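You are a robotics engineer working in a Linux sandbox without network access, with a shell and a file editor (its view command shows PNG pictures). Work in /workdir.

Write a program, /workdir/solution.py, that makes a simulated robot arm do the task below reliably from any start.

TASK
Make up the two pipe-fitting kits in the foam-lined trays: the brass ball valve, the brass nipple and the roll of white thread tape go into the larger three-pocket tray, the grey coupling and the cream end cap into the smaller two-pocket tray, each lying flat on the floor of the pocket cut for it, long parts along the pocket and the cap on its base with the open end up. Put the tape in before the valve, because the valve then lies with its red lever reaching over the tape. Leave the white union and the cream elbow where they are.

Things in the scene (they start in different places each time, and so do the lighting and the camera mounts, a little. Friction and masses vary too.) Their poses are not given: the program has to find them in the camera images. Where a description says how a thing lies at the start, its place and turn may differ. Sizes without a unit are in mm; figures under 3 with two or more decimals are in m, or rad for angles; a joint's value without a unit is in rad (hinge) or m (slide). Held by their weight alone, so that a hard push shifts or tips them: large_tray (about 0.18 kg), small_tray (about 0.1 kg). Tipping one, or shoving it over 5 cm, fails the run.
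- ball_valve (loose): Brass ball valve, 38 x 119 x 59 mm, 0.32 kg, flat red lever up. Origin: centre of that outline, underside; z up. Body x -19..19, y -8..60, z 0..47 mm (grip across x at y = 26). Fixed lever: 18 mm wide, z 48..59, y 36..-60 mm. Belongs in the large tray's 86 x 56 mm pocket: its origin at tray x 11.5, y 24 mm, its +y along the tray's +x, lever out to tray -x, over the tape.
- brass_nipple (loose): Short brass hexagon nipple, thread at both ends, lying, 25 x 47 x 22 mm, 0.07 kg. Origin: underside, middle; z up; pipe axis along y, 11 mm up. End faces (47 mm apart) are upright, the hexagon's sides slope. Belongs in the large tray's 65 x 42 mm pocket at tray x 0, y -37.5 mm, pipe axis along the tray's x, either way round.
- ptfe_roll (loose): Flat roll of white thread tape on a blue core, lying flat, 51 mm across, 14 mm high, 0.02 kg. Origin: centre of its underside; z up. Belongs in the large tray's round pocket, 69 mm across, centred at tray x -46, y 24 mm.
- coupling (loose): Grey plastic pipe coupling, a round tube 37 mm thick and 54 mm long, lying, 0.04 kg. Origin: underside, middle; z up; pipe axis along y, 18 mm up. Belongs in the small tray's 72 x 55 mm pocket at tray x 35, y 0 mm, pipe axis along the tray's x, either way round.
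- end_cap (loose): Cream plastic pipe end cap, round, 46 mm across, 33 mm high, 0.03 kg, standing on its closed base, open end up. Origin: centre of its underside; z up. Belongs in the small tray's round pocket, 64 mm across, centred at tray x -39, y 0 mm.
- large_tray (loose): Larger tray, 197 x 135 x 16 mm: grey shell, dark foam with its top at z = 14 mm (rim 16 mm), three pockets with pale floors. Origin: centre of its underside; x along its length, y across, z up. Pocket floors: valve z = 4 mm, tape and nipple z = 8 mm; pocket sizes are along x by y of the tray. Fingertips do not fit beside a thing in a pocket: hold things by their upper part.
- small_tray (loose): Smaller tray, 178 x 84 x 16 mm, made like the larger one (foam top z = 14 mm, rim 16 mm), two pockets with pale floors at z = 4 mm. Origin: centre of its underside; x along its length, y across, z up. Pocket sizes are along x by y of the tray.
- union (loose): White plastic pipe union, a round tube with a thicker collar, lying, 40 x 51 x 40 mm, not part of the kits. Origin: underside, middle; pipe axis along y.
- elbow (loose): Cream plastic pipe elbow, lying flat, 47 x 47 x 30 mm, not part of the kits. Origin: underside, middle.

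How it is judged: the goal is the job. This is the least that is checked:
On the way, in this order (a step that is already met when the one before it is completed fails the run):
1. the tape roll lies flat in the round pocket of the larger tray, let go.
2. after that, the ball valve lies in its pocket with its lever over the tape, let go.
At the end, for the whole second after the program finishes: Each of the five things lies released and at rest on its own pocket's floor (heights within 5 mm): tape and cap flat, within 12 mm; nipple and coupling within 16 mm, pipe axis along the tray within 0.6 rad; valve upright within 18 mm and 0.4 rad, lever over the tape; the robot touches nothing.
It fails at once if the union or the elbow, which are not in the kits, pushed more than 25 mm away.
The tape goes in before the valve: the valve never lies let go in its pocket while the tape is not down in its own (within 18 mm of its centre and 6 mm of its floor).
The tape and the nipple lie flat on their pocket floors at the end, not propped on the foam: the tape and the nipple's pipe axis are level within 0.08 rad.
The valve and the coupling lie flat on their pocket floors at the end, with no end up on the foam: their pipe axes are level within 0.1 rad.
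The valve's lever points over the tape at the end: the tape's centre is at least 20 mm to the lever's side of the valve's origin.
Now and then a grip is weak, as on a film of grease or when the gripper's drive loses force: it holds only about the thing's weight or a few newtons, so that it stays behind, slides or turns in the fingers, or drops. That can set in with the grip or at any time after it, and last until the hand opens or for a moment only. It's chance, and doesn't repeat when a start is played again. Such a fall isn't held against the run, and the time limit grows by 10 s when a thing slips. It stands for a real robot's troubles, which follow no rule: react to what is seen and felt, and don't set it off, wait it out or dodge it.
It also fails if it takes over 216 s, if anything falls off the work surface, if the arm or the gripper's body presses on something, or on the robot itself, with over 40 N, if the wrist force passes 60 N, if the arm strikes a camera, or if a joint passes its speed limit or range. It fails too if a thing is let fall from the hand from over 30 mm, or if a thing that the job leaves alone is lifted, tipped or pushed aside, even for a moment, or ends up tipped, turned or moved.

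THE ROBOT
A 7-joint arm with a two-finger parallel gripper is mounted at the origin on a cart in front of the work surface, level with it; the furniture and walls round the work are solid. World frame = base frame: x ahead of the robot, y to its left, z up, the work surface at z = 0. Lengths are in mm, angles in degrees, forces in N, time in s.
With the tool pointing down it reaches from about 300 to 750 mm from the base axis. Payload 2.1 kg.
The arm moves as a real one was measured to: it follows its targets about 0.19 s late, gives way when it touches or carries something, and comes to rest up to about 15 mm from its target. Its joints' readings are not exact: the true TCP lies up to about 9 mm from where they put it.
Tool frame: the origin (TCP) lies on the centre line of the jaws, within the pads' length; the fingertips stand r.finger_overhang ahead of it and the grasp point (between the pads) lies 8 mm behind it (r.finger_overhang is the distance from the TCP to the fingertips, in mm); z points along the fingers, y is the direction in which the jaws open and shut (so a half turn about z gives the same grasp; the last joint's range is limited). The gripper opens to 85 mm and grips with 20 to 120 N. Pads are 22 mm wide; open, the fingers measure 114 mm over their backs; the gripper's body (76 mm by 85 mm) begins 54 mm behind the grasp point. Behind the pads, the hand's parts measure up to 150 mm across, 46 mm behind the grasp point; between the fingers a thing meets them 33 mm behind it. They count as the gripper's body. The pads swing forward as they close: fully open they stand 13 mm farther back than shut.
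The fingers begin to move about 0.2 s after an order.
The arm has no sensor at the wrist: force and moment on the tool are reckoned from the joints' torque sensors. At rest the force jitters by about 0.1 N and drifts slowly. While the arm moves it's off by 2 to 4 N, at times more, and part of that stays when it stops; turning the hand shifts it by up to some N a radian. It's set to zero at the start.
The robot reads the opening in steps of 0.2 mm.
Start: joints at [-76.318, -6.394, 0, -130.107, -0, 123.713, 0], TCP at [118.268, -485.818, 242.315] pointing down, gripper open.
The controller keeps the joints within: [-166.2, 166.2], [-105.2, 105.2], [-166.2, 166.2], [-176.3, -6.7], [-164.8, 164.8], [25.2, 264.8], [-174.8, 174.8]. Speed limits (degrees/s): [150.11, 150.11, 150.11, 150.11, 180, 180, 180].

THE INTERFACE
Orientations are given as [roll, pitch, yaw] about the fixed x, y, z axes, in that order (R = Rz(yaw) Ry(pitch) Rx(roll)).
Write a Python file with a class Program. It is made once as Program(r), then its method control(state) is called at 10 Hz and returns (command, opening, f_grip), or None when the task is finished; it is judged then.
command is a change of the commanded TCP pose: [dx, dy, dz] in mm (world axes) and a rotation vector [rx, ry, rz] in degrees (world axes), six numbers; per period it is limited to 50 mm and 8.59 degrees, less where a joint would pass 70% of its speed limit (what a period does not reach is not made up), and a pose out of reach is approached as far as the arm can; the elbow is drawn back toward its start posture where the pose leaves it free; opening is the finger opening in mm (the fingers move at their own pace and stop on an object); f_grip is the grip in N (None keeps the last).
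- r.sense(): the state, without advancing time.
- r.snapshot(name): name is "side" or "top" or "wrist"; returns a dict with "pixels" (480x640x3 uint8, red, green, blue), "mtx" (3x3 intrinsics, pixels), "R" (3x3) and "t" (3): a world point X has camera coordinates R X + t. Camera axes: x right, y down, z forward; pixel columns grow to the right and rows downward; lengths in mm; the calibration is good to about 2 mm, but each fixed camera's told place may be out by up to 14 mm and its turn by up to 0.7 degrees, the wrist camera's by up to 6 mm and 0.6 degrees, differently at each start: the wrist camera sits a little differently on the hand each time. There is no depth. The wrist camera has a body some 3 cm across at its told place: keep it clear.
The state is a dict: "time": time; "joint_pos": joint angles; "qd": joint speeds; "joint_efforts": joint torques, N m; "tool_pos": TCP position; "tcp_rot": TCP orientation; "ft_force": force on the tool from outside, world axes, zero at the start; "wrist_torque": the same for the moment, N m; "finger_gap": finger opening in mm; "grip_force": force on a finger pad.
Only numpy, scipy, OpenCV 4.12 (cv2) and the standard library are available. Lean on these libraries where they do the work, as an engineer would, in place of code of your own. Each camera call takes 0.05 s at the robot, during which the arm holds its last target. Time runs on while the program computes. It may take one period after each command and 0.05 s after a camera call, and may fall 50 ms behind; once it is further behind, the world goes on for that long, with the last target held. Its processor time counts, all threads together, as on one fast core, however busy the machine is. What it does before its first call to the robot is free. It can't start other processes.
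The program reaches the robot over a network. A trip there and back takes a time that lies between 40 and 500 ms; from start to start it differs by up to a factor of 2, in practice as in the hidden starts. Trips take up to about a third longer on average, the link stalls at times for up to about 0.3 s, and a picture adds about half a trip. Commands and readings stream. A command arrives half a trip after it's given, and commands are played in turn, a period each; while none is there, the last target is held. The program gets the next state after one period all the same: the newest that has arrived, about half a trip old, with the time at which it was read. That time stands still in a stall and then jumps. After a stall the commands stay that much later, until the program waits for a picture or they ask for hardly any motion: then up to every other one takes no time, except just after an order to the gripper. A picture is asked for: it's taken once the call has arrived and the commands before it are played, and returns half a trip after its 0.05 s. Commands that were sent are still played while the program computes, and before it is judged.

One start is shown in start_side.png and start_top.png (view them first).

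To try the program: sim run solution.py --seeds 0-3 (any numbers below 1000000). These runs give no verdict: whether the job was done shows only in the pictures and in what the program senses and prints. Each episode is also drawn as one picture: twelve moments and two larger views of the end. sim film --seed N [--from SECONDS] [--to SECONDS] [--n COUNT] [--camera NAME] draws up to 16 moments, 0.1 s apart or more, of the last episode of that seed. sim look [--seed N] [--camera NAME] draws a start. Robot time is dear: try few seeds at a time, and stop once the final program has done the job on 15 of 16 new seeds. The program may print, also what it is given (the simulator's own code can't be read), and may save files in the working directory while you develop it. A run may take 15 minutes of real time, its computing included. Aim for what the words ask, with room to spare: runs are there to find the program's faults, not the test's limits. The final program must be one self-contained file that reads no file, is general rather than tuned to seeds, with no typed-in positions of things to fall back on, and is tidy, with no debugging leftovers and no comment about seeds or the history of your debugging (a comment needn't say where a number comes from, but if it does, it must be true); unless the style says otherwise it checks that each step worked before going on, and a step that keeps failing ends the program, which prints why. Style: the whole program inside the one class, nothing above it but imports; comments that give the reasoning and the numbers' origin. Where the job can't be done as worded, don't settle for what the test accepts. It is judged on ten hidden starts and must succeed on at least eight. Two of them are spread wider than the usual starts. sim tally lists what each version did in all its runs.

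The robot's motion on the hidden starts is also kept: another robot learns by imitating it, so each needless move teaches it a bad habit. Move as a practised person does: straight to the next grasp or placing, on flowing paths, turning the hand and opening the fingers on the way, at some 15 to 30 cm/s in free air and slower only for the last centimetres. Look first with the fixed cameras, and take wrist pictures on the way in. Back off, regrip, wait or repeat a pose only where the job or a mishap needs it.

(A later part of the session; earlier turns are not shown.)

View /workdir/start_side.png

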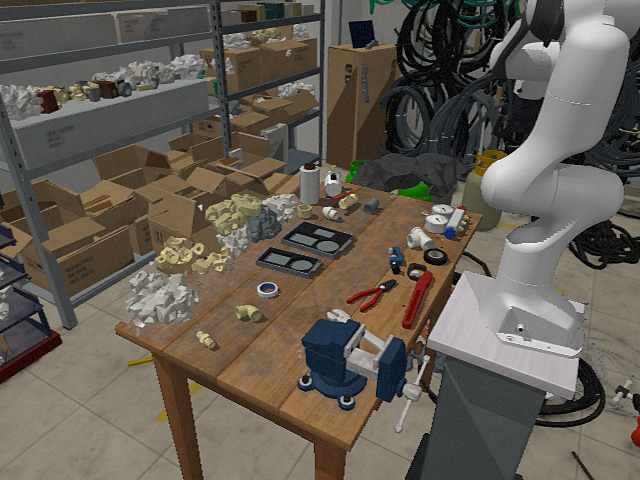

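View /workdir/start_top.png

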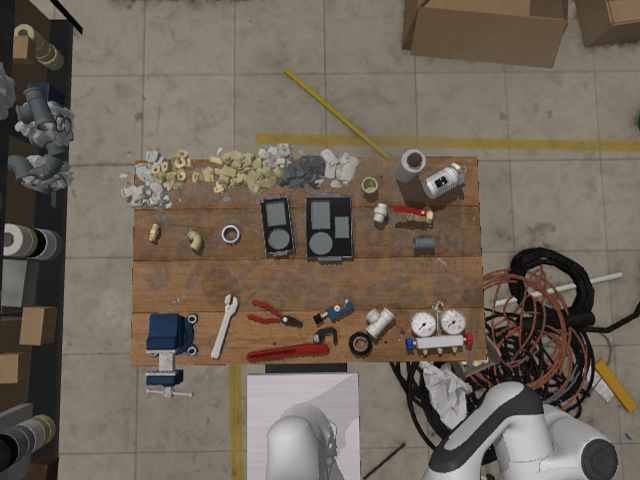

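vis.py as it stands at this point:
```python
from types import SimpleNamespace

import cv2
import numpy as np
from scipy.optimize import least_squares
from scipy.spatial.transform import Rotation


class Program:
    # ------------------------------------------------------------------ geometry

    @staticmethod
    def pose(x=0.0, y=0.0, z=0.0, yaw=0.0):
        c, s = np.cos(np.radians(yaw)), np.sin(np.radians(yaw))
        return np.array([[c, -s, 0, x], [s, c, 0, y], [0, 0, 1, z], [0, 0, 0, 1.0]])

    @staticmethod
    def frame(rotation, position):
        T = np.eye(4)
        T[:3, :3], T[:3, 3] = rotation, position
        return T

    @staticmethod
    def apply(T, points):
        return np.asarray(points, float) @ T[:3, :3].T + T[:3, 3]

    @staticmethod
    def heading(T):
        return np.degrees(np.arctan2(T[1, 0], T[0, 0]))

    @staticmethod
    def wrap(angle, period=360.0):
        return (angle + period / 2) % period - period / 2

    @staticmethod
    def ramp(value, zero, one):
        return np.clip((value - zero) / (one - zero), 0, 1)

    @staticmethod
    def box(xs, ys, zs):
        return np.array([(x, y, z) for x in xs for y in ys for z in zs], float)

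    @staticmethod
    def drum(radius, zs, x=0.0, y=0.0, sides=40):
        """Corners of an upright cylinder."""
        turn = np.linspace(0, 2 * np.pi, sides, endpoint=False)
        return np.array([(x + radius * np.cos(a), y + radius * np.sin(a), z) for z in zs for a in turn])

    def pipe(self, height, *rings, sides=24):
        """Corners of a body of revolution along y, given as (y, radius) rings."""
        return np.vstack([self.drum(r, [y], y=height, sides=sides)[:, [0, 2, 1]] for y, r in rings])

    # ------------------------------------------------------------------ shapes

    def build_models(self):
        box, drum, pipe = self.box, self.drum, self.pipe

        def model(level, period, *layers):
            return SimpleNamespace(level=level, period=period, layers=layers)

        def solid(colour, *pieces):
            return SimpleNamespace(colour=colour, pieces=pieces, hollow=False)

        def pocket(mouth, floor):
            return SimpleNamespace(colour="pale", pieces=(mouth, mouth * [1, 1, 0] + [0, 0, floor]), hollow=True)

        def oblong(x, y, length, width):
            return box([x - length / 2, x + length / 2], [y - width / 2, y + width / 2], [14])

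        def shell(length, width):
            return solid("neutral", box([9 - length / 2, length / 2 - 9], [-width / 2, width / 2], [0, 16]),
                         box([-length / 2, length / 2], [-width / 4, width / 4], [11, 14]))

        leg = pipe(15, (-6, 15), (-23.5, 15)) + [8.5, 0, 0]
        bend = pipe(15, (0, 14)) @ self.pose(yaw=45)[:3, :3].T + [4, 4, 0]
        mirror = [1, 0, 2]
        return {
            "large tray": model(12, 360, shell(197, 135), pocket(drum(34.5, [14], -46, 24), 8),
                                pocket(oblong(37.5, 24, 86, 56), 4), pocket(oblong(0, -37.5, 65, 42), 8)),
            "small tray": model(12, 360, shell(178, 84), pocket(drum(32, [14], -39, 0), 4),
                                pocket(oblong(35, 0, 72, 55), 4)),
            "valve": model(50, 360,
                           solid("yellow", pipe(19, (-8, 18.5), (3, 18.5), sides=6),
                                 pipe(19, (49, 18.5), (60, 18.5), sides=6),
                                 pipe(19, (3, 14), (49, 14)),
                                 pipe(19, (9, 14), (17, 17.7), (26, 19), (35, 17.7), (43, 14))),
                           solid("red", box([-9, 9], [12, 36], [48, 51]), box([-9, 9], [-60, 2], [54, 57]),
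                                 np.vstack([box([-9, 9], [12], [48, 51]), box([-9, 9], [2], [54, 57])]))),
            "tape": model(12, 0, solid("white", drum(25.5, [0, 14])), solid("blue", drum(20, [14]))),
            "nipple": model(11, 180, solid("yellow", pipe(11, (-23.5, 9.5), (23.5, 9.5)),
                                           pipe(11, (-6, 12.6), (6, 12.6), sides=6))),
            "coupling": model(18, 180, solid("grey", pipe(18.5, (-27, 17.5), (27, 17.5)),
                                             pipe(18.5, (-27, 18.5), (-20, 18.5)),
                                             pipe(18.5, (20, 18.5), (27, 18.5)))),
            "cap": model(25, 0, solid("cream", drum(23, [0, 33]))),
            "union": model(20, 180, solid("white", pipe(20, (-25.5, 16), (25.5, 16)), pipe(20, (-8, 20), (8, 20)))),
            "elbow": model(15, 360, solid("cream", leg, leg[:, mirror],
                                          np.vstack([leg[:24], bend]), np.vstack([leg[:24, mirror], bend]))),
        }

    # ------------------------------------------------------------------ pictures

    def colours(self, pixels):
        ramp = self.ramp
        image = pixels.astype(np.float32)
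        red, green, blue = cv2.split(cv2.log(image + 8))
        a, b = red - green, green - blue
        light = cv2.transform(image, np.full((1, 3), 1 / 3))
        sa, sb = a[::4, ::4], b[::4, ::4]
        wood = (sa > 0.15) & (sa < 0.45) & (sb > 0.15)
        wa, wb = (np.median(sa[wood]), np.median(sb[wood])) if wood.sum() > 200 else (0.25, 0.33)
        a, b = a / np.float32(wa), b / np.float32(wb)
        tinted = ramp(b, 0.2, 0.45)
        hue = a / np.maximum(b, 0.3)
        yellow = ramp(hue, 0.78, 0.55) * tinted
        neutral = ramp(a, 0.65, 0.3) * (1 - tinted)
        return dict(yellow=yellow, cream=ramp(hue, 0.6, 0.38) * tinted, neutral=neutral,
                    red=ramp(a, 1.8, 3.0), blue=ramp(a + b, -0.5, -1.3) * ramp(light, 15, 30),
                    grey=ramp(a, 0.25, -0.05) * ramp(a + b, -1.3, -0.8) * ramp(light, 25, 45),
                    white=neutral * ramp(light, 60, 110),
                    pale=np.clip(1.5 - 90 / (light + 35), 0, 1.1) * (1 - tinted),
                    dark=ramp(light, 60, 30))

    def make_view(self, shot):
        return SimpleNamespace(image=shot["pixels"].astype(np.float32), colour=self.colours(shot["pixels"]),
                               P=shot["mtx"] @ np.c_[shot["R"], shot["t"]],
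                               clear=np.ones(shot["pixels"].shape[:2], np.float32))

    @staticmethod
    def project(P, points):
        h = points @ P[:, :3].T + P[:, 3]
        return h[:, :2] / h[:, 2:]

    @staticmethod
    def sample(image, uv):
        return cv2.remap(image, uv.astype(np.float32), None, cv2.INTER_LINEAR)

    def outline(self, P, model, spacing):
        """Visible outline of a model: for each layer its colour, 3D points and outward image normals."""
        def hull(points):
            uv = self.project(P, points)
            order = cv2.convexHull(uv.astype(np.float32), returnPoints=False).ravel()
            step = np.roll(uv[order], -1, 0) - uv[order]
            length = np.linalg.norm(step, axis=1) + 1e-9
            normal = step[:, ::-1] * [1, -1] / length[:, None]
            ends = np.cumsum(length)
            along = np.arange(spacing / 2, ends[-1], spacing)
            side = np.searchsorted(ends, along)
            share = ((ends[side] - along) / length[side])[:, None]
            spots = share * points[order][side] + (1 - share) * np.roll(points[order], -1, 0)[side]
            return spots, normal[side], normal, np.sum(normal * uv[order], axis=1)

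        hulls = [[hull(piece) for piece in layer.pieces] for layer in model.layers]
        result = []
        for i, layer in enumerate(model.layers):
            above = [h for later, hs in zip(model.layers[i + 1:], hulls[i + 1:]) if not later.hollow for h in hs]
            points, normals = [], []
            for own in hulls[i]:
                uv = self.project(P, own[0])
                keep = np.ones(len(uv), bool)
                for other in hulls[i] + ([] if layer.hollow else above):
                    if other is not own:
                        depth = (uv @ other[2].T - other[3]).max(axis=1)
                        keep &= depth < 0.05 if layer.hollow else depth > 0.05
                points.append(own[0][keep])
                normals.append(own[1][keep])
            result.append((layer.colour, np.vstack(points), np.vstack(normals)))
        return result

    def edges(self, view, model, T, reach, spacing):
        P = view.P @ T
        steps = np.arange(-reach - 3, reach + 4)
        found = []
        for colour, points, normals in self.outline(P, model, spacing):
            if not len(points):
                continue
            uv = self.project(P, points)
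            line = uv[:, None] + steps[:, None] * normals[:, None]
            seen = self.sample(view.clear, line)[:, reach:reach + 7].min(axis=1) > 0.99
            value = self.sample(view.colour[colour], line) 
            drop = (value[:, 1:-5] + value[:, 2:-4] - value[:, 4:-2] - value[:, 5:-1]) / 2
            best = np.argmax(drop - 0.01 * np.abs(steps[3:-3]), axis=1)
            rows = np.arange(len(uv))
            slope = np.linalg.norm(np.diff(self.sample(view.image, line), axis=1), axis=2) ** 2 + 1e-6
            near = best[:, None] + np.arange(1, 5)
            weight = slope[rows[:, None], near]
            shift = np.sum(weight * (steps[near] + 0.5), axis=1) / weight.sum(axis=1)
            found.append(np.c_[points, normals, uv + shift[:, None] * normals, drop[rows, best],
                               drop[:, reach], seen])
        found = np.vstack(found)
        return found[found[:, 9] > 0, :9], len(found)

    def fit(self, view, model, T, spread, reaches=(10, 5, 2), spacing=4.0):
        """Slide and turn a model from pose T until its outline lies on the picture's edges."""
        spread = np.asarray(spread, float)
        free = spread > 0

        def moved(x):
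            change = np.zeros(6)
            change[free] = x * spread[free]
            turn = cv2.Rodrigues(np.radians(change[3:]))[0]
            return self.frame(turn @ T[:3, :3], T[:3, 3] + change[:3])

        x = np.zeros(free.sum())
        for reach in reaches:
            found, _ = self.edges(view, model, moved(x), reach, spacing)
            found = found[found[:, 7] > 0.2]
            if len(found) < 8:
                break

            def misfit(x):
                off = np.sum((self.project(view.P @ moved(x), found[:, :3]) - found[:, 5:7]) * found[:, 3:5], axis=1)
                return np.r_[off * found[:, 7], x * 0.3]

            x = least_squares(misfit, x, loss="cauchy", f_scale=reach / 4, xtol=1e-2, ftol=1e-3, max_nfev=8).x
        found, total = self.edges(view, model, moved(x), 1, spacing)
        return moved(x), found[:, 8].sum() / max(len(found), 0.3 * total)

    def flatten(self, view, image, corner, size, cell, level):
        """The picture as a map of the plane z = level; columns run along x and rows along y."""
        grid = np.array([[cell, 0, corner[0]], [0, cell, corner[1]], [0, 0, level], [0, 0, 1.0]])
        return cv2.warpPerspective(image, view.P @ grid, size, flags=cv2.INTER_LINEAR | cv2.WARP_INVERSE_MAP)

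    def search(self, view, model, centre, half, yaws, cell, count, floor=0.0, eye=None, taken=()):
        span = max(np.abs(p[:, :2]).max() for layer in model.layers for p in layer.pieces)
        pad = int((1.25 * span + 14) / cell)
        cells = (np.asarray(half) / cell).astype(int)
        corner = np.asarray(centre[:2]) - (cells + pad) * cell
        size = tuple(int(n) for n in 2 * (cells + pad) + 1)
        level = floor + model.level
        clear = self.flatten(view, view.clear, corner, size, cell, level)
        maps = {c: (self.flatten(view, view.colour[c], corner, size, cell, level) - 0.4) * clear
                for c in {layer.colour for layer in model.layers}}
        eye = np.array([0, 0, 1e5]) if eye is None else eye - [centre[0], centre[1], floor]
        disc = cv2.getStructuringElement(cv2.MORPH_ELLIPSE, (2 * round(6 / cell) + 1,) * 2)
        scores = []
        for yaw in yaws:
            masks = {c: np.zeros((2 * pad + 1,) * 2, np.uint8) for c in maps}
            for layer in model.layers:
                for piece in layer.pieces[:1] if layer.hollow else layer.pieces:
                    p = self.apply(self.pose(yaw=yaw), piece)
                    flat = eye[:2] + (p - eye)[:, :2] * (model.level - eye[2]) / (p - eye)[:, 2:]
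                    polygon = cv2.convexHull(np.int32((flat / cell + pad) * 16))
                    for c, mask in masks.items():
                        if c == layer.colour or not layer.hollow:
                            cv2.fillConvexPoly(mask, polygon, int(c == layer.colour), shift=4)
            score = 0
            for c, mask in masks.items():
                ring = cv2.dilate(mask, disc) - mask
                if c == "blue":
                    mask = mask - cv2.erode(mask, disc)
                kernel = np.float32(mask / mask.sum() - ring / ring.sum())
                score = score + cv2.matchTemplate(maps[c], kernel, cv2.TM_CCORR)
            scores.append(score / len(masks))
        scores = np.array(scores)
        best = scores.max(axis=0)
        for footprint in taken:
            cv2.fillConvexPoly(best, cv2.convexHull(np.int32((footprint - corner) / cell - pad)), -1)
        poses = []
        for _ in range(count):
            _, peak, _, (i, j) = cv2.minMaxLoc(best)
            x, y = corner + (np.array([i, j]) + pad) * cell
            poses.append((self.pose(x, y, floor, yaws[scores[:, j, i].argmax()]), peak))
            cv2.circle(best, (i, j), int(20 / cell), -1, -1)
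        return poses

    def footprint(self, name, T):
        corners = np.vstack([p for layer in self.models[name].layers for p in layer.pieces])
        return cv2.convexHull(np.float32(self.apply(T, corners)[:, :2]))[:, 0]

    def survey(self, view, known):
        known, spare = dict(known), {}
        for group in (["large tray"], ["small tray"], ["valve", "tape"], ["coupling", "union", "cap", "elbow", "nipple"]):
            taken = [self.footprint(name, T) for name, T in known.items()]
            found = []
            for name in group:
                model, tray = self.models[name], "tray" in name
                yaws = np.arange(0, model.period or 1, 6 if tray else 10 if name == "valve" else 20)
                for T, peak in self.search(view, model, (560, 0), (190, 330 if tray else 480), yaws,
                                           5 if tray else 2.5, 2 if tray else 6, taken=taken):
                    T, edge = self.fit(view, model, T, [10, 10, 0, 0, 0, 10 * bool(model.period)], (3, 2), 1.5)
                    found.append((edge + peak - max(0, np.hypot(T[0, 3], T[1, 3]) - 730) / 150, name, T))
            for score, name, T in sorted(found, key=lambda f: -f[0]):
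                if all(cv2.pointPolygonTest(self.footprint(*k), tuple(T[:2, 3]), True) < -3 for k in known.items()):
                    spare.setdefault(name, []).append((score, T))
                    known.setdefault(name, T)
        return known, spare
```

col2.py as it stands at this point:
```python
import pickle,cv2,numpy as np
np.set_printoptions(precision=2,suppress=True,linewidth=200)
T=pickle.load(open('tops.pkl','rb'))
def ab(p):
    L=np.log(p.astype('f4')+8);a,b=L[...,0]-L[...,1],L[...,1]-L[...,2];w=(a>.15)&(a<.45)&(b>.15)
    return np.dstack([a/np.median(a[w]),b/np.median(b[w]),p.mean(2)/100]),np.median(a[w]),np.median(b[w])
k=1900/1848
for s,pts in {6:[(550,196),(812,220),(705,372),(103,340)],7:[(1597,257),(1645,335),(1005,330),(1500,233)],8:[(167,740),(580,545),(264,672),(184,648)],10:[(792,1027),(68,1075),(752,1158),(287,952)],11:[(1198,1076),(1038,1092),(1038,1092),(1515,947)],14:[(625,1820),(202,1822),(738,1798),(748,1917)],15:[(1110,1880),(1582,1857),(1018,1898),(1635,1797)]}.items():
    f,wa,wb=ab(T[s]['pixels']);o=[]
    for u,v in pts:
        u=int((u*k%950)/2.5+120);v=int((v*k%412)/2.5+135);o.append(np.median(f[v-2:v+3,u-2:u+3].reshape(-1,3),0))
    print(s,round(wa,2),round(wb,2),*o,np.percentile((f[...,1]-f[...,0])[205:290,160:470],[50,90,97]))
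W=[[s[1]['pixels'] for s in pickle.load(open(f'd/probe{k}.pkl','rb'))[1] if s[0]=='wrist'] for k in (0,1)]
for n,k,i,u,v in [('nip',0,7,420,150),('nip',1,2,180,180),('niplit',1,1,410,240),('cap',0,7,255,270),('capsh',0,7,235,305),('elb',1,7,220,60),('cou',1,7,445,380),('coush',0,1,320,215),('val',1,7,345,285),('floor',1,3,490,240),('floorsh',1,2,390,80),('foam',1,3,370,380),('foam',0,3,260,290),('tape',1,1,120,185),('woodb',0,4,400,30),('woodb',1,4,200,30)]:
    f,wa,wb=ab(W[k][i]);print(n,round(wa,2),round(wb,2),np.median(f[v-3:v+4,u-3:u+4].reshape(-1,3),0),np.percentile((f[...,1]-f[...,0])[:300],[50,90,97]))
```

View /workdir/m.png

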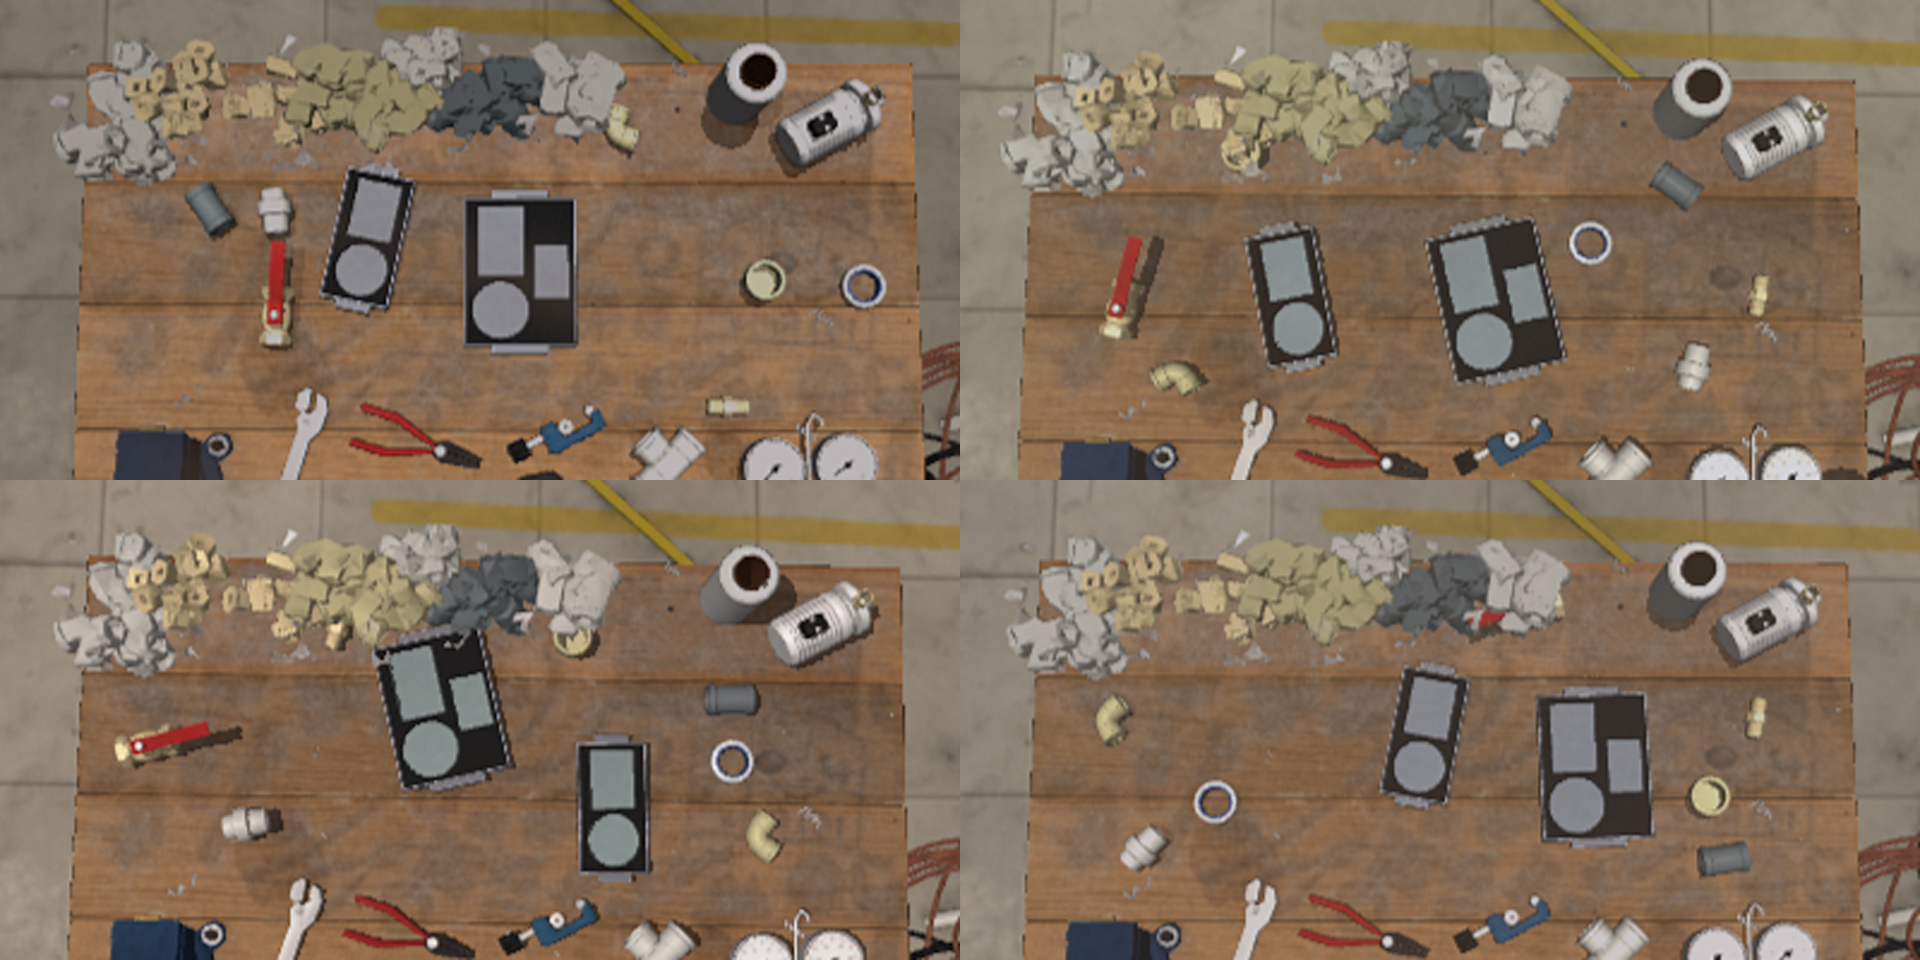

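```bash
cd /workdir; python3 - <<'E'
s=open('vis.py').read()
s=s.replace("dark=ramp(light, 60, 30))","finger=np.maximum(ramp(light, 60, 35), 0.6 * neutral * ramp(light, 170, 140)))")
s=s.replace("            if not len(points):\n","            if colour is None or not len(points):\n")
s+='''
    @staticmethod
    def overhang(gap):
        return 11 - 57.15 * (0.995 - np.sqrt(1 - ((gap / 2 - 5.8) / 57.15) ** 2))

    def finger_model(self, gap, w=11, rc=4, dy=0):
        tip = self.overhang(gap)
        pads, links = [], []
        for side in (-1, 1):
            faces = side * (gap / 2 + dy + np.array([0, 7.5]))
            corners = [self.pipe(tip - rc, *[(y, rc) for y in faces]) + [x, 0, 0] for x in (rc - w, w - rc)]
            pads.append(np.vstack(corners + [self.box([-w, w], faces, [tip - 37])]))
            links.append(self.box([-14, 14], side * (gap / 2 + np.array([8, 15])), [tip - 9, tip - 37]))
            links.append(self.box([-20, 20], side * (gap / 2 + np.array([-1, 45])), [tip - 34, tip - 60]))
        return SimpleNamespace(layers=[SimpleNamespace(colour="finger", pieces=pads, hollow=False),
                                       SimpleNamespace(colour=None, pieces=links, hollow=False)])

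    def find_fingers(self, view, model):
        colour, points, normals = self.outline(view.P, model, 3.0)[0]
        uv = self.project(view.P, points)
        shifts = np.mgrid[-32:33:2, -32:33:2].reshape(2, -1).T
        inner, outer = (self.sample(view.colour[colour], uv + k * normals + shifts[:, None]) for k in (-4, 4))
        shift = shifts[np.argmax((inner - outer).sum(axis=1))]
        centre = points.mean(axis=0)
        h = view.P @ np.r_[centre, 1]
        offset = np.linalg.solve(view.P[:, :3], np.r_[shift * h[2], 0])
        return self.fit(view, model, self.pose(*offset), [6, 6, 6, 0, 0, 0.5], (7, 4, 2), 3.0)
'''
open('vis.py','w').write(s)
E
cat > t_f.py <<'E'
import pickle,cv2,numpy as np,time,sys
from vis import *
np.set_printoptions(precision=2,suppress=True,linewidth=200)
p=Program();M=p.models=p.build_models()
S=[[s for s in pickle.load(open(f'd/probe{k}.pkl','rb'))[1] if s[0]=='wrist'] for k in (0,1)]
def draw(img,P,m,T,c,k=1,o=(0,0)):
    for col,pts,n in p.outline(P@T,m,3/k):
        for u in p.project(P@T,pts): cv2.circle(img,tuple(np.int32((u-o+.5)*k)),0,c if col else (255,0,0),-1)
_,im,a,b=S[0][0];tool=p.frame(Rotation.from_euler('xyz',b['tcp_rot'],degrees=True).as_matrix(),b['tool_pos'])
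mount=p.frame(im['R'],im['t'])@tool;Ph=im['mtx']@mount[:3]
if __name__=='__main__':
  ims=[]
  for w,rc in((11,4),(11,2.5),(11,5.5),(10,4)):
   print(w,rc)
   for k in (0,1):
    for i in (1,2,3,4,6,7):
        _,im,a,b=S[k][i];v=p.make_view(im);v.P=Ph;m=p.finger_model(b['finger_gap'],w,rc)
        T,q=p.find_fingers(v,m);e,n=p.edges(v,m,T,2,3);r=np.sum((p.project(v.P@T,e[:,:3])-e[:,5:7])*e[:,3:5],1)[e[:,7]>.3]
        print(k,i,round(b['finger_gap']),T[:3,3],round(p.heading(T),2),round(q,2),np.median(np.abs(r)).round(2))
        if (w,rc)==(11,4) and i in(1,3,4):
            img=cv2.resize(im['pixels'][280:,100:,::-1],None,fx=1.8,fy=1.8);draw(img,Ph,m,T,(0,255,0),1.8,(100,280));ims.append(img)
  cv2.imwrite('m.png',np.vstack([np.hstack(ims[i::3]) for i in range(3)]))
E
python3 t_f.py
```

View /workdir/m.png

```text
11 4
0 1 85 [ 3.44  4.25 -1.38] -0.4 0.7 0.31
0 2 85 [ 3.42  4.24 -1.4 ] -0.4 0.68 0.31
0 3 60 [ 3.41  4.23 -1.68] -0.37 0.68 0.28
0 4 40 [ 3.43  4.24 -1.84] -0.4 0.68 0.25
0 6 85 [ 3.42  4.25 -1.39] -0.41 0.67 0.33
0 7 85 [ 3.41  4.25 -1.39] -0.43 0.68 0.33
1 1 85 [ 4.27 -1.65 -2.04] -0.69 0.67 0.28
1 2 85 [ 4.27 -1.65 -2.04] -0.68 0.69 0.3
1 3 60 [ 4.45 -1.67 -2.21] -0.51 0.65 0.28
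1 4 40 [ 4.32 -1.65 -2.6 ] -0.73 0.67 0.34
1 6 85 [ 4.34 -1.66 -2.05] -0.63 0.67 0.34
1 7 85 [ 4.27 -1.65 -2.04] -0.68 0.68 0.31
11 2.5
0 1 85 [ 3.42  4.25 -1.35] -0.44 0.6 0.31
0 2 85 [ 3.42  4.24 -1.37] -0.44 0.58 0.34
0 3 60 [ 3.52  4.2  -2.05] -0.4 0.62 0.48
0 4 40 [ 3.32  4.25 -1.84] -0.46 0.64 0.26
0 6 85 [ 3.41  4.25 -1.37] -0.44 0.57 0.32
0 7 85 [ 3.41  4.25 -1.37] -0.44 0.58 0.31
1 1 85 [ 4.3  -1.63 -2.05] -0.82 0.6 0.36
1 2 85 [ 4.5  -1.63 -2.11] -0.98 0.62 0.5
1 3 60 [ 4.96 -1.64 -2.28] -0.38 0.58 0.34
1 4 40 [ 4.37 -1.63 -2.71] -0.95 0.63 0.38
1 6 85 [ 4.47 -1.64 -2.11] -0.86 0.58 0.55
1 7 85 [ 4.33 -1.64 -2.1 ] -0.82 0.62 0.44
11 5.5
0 1 85 [ 3.31  4.23 -1.04] -0.36 0.74 0.22
0 2 85 [ 3.3   4.23 -1.05] -0.35 0.73 0.24
0 3 60 [ 3.26  4.24 -1.18] -0.37 0.71 0.17
0 4 40 [ 3.18  4.25 -1.46] -0.36 0.7 0.15
0 6 85 [ 3.3   4.23 -1.04] -0.36 0.71 0.24
0 7 85 [ 3.3   4.24 -1.04] -0.36 0.72 0.21
1 1 85 [ 4.13 -1.69 -1.79] -0.54 0.74 0.26
1 2 85 [ 4.13 -1.7  -1.79] -0.53 0.74 0.26
1 3 60 [ 4.13 -1.68 -1.88] -0.49 0.68 0.22
1 4 40 [ 3.98 -1.65 -2.2 ] -0.55 0.72 0.21
1 6 85 [ 4.17 -1.69 -1.77] -0.53 0.71 0.28
1 7 85 [ 4.15 -1.7  -1.78] -0.54 0.74 0.24
10 4
0 1 85 [ 4.28  4.24 -1.21] -0.4 0.67 0.2
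0 2 85 [ 4.27  4.24 -1.21] -0.4 0.64 0.19
0 3 60 [ 4.16  4.24 -1.22] -0.39 0.67 0.22
0 4 40 [ 4.03  4.25 -1.45] -0.42 0.68 0.15
0 6 85 [ 4.25  4.25 -1.21] -0.42 0.64 0.24
0 7 85 [ 4.27  4.24 -1.22] -0.4 0.65 0.18
1 1 85 [ 5.09 -1.67 -1.91] -0.6 0.68 0.22
1 2 85 [ 5.06 -1.67 -1.9 ] -0.59 0.66 0.25
1 3 60 [ 4.95 -1.68 -1.86] -0.59 0.61 0.31
1 4 40 [ 4.53 -1.65 -2.12] -0.28 0.68 0.24
1 6 85 [ 5.03 -1.67 -1.89] -0.57 0.62 0.33
1 7 85 [ 5.08 -1.66 -1.9 ] -0.61 0.66 0.26
```

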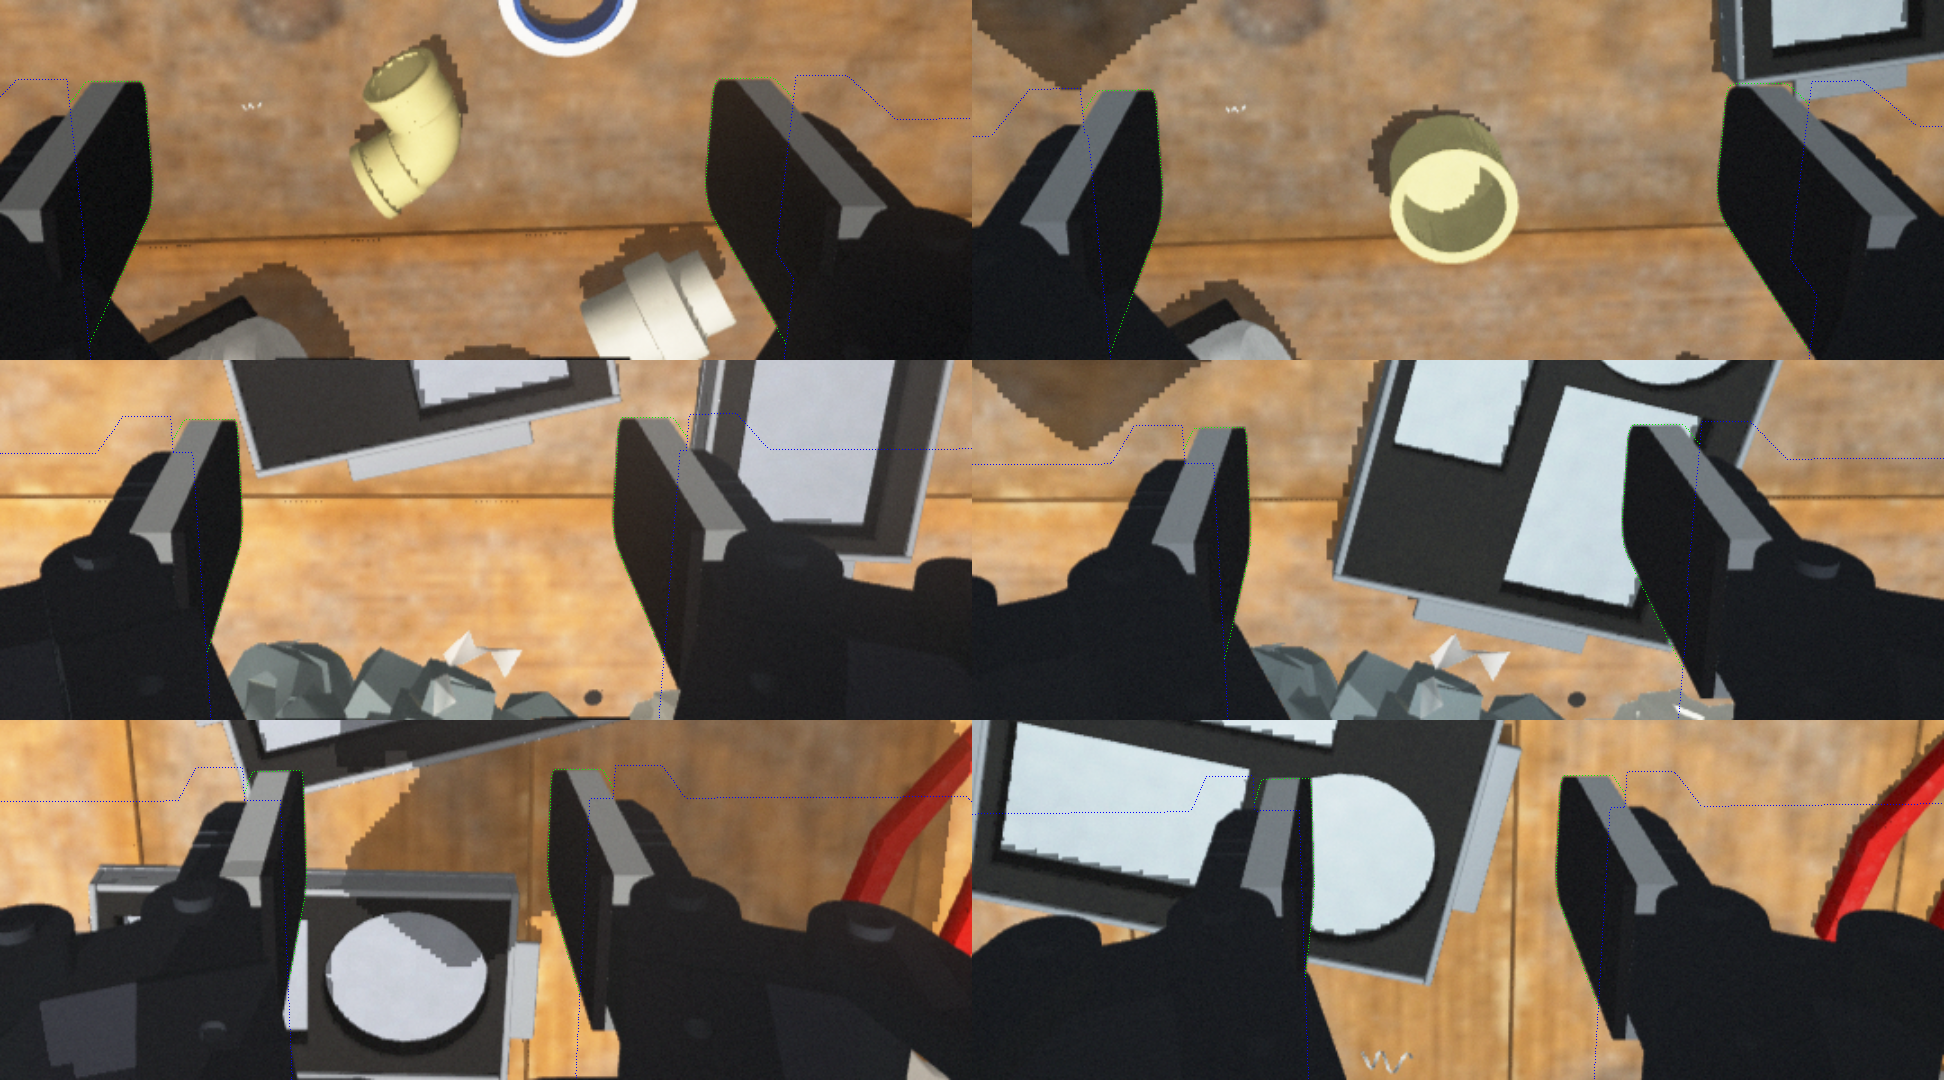

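```bash
cd /workdir; sed -i 's/w=11, rc=4, dy=0/w=11, rc=6, dy=0/; s/np.array(\[0, 7.5\])/np.array([0, 6.7])/' vis.py; cat > t_w.py <<'E'
from t_f import *
tops=[pickle.load(open(f'd/probe{k}.pkl','rb'))[1][0][1] for k in (0,1)]
ims=[]
for k in (0,1):
    known,_=p.survey(p.make_view(tops[k]),{})
    v=p.make_view(S[k][6][1]);v.P=Ph;F,q=p.find_fingers(v,p.finger_model(85.08))
    for i in range(1,8):
        _,im,a,b=S[k][i];v=p.make_view(im);tool=np.linalg.inv(p.frame(im['R'],im['t']))@mount
        v.P=Ph@F@np.linalg.inv(tool);eye=-np.linalg.solve(v.P[:,:3],v.P[:,3])
        for l in p.finger_model(b['finger_gap']).layers:
            for pc in l.pieces: cv2.fillConvexPoly(v.clear,cv2.convexHull(np.int32(p.project(Ph@F,pc))),0)
        for n,T0 in known.items():
            u=p.project(v.P@T0,np.zeros((1,3)))[0]
            if not(50<u[0]<590 and 40<u[1]<420) or n in('union','elbow'): continue
            m=M[n];t=time.process_time()
            (T,pk),=p.search(v,m,T0[:2,3],(35,35),p.heading(T0)+(np.arange(-12,13,6) if m.period else np.zeros(1)),1.5,1,eye=eye)
            T,q=p.fit(v,m,T,[5,5,8,0,0,5*bool(m.period)])
            print(k,i,n.ljust(11),T[:3,3],round(p.heading(T),1),'top',(T-T0)[:2,3],round(p.heading(T)-p.heading(T0),1),'q %.2f %.2f t %.3f'%(pk,q,time.process_time()-t))
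            h=200 if 'tray' in n else 140 if n=='valve' else 70;u=p.project(v.P@T,np.array([[0,0,m.level]]))[0].round()-h
            img=cv2.warpAffine(im['pixels'][...,::-1],np.array([[1,0,-u[0]+.5],[0,1,-u[1]+.5]])*(190/h)-[[0,0,.5],[0,0,.5]],(380,380));draw(img,v.P,m,T,(0,255,0),190/h,u);ims.append(img)
ims+=[ims[0]*0]*5
cv2.imwrite('m.png',np.vstack([np.hstack(ims[i:i+5]) for i in range(0,len(ims)-5,5)]))
E
OMP_NUM_THREADS=1 python3 t_w.py
```

View /workdir/m.png

```text
0 1 tape        [ 522.49 -271.01   -3.05] 0.0 top [  9.03 -28.5 ] 0.0 q 0.52 0.95 t 0.010
0 1 coupling    [ 471.31 -350.07   -1.51] 149.5 top [  9.41 -30.58] 0.5 q 0.85 0.72 t 0.014
0 2 tape        [ 524.34 -269.21   -0.22] 0.0 top [ 10.88 -26.7 ] 0.0 q 0.67 0.93 t 0.011
0 2 coupling    [ 474.33 -350.99   -4.8 ] 150.3 top [ 12.43 -31.49] 1.3 q 0.48 0.93 t 0.015
0 3 large tray  [516.81 -15.4   -1.55] 12.9 top [ 14.65 -26.99] 0.1 q 0.67 0.70 t 0.039
0 4 large tray  [516.59 -13.91  -2.06] 12.9 top [ 14.42 -25.5 ] 0.2 q 0.64 0.67 t 0.039
0 5 large tray  [515.59 -16.14  -1.47] 12.7 top [ 13.43 -27.73] -0.0 q 0.61 0.69 t 0.037
0 6 small tray  [577.33 147.01   0.51] -3.0 top [ 19.51 -24.32] -0.2 q 0.49 0.79 t 0.031
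0 6 valve       [542.95 425.43 -22.75] 76.9 top [ 21.93 -14.48] 1.8 q 0.77 0.63 t 0.031
0 6 cap         [538.56 284.58 -10.63] 0.0 top [ 24.19 -23.54] 0.0 q 0.93 0.80 t 0.008
0 6 nipple      [473.66 360.7   -9.92] 79.4 top [ 19.24 -22.29] 6.4 q 0.81 0.81 t 0.014
0 7 valve       [539.34 422.88 -10.48] 77.6 top [ 18.31 -17.04] 2.5 q 0.54 0.52 t 0.031
0 7 cap         [536.93 285.41  -8.53] 0.0 top [ 22.56 -22.71] 0.0 q 0.93 0.74 t 0.009
0 7 nipple      [470.9  360.85  -4.21] 79.7 top [ 16.48 -22.14] 6.8 q 0.83 0.75 t 0.013
1 1 tape        [ 459.34 -438.55    0.64] 0.0 top [ -5.14 -11.31] 0.0 q 0.65 0.82 t 0.011
1 1 cap         [ 604.18 -309.55  -13.33] 0.0 top [  3.65 -11.25] 0.0 q 0.88 0.86 t 0.009
1 1 nipple      [ 484.23 -277.92   -7.04] 77.9 top [ -5.67 -13.18] 0.4 q 0.84 0.91 t 0.012
1 2 small tray  [ 478.45 -168.67   -3.41] 6.6 top [ -4.98 -10.02] 0.5 q 0.70 0.82 t 0.036
1 2 cap         [ 588.53 -292.3     0.  ] 0.0 top [-12.   6.] 0.0 q 0.16 0.00 t 0.002
1 2 nipple      [ 485.3  -277.3    -2.75] 78.2 top [ -4.6  -12.56] 0.6 q 0.87 0.87 t 0.012
1 3 large tray  [589.52  56.74  -2.45] -13.7 top [ -3.06 -10.22] 0.9 q 0.65 0.73 t 0.040
1 3 small tray  [ 481.73 -169.05    2.8 ] 6.2 top [ -1.7 -10.4] 0.2 q 0.68 0.81 t 0.035
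1 4 large tray  [590.31  59.03  -1.17] -13.8 top [-2.27 -7.92] 0.7 q 0.52 0.78 t 0.044
1 5 large tray  [586.98  57.24  -2.42] -14.0 top [-5.6  -9.71] 0.5 q 0.70 0.80 t 0.041
1 5 small tray  [ 471.92 -135.32   10.72] 6.3 top [-11.51  23.33] 0.3 q 0.08 0.02 t 0.027
1 6 valve       [479.35 320.18  -3.21] -84.3 top [-1.55 -9.65] 0.2 q 0.75 0.40 t 0.028
1 6 coupling    [582.83 378.75  -5.01] 43.2 top [ 0.31 -8.57] 0.2 q 0.90 0.97 t 0.013
1 7 valve       [482.23 324.01 -17.38] -81.7 top [ 1.32 -5.81] 2.8 q 0.71 0.47 t 0.032
1 7 coupling    [581.1  380.5   -4.54] 43.4 top [-1.43 -6.82] 0.5 q 0.86 0.95 t 0.014
```

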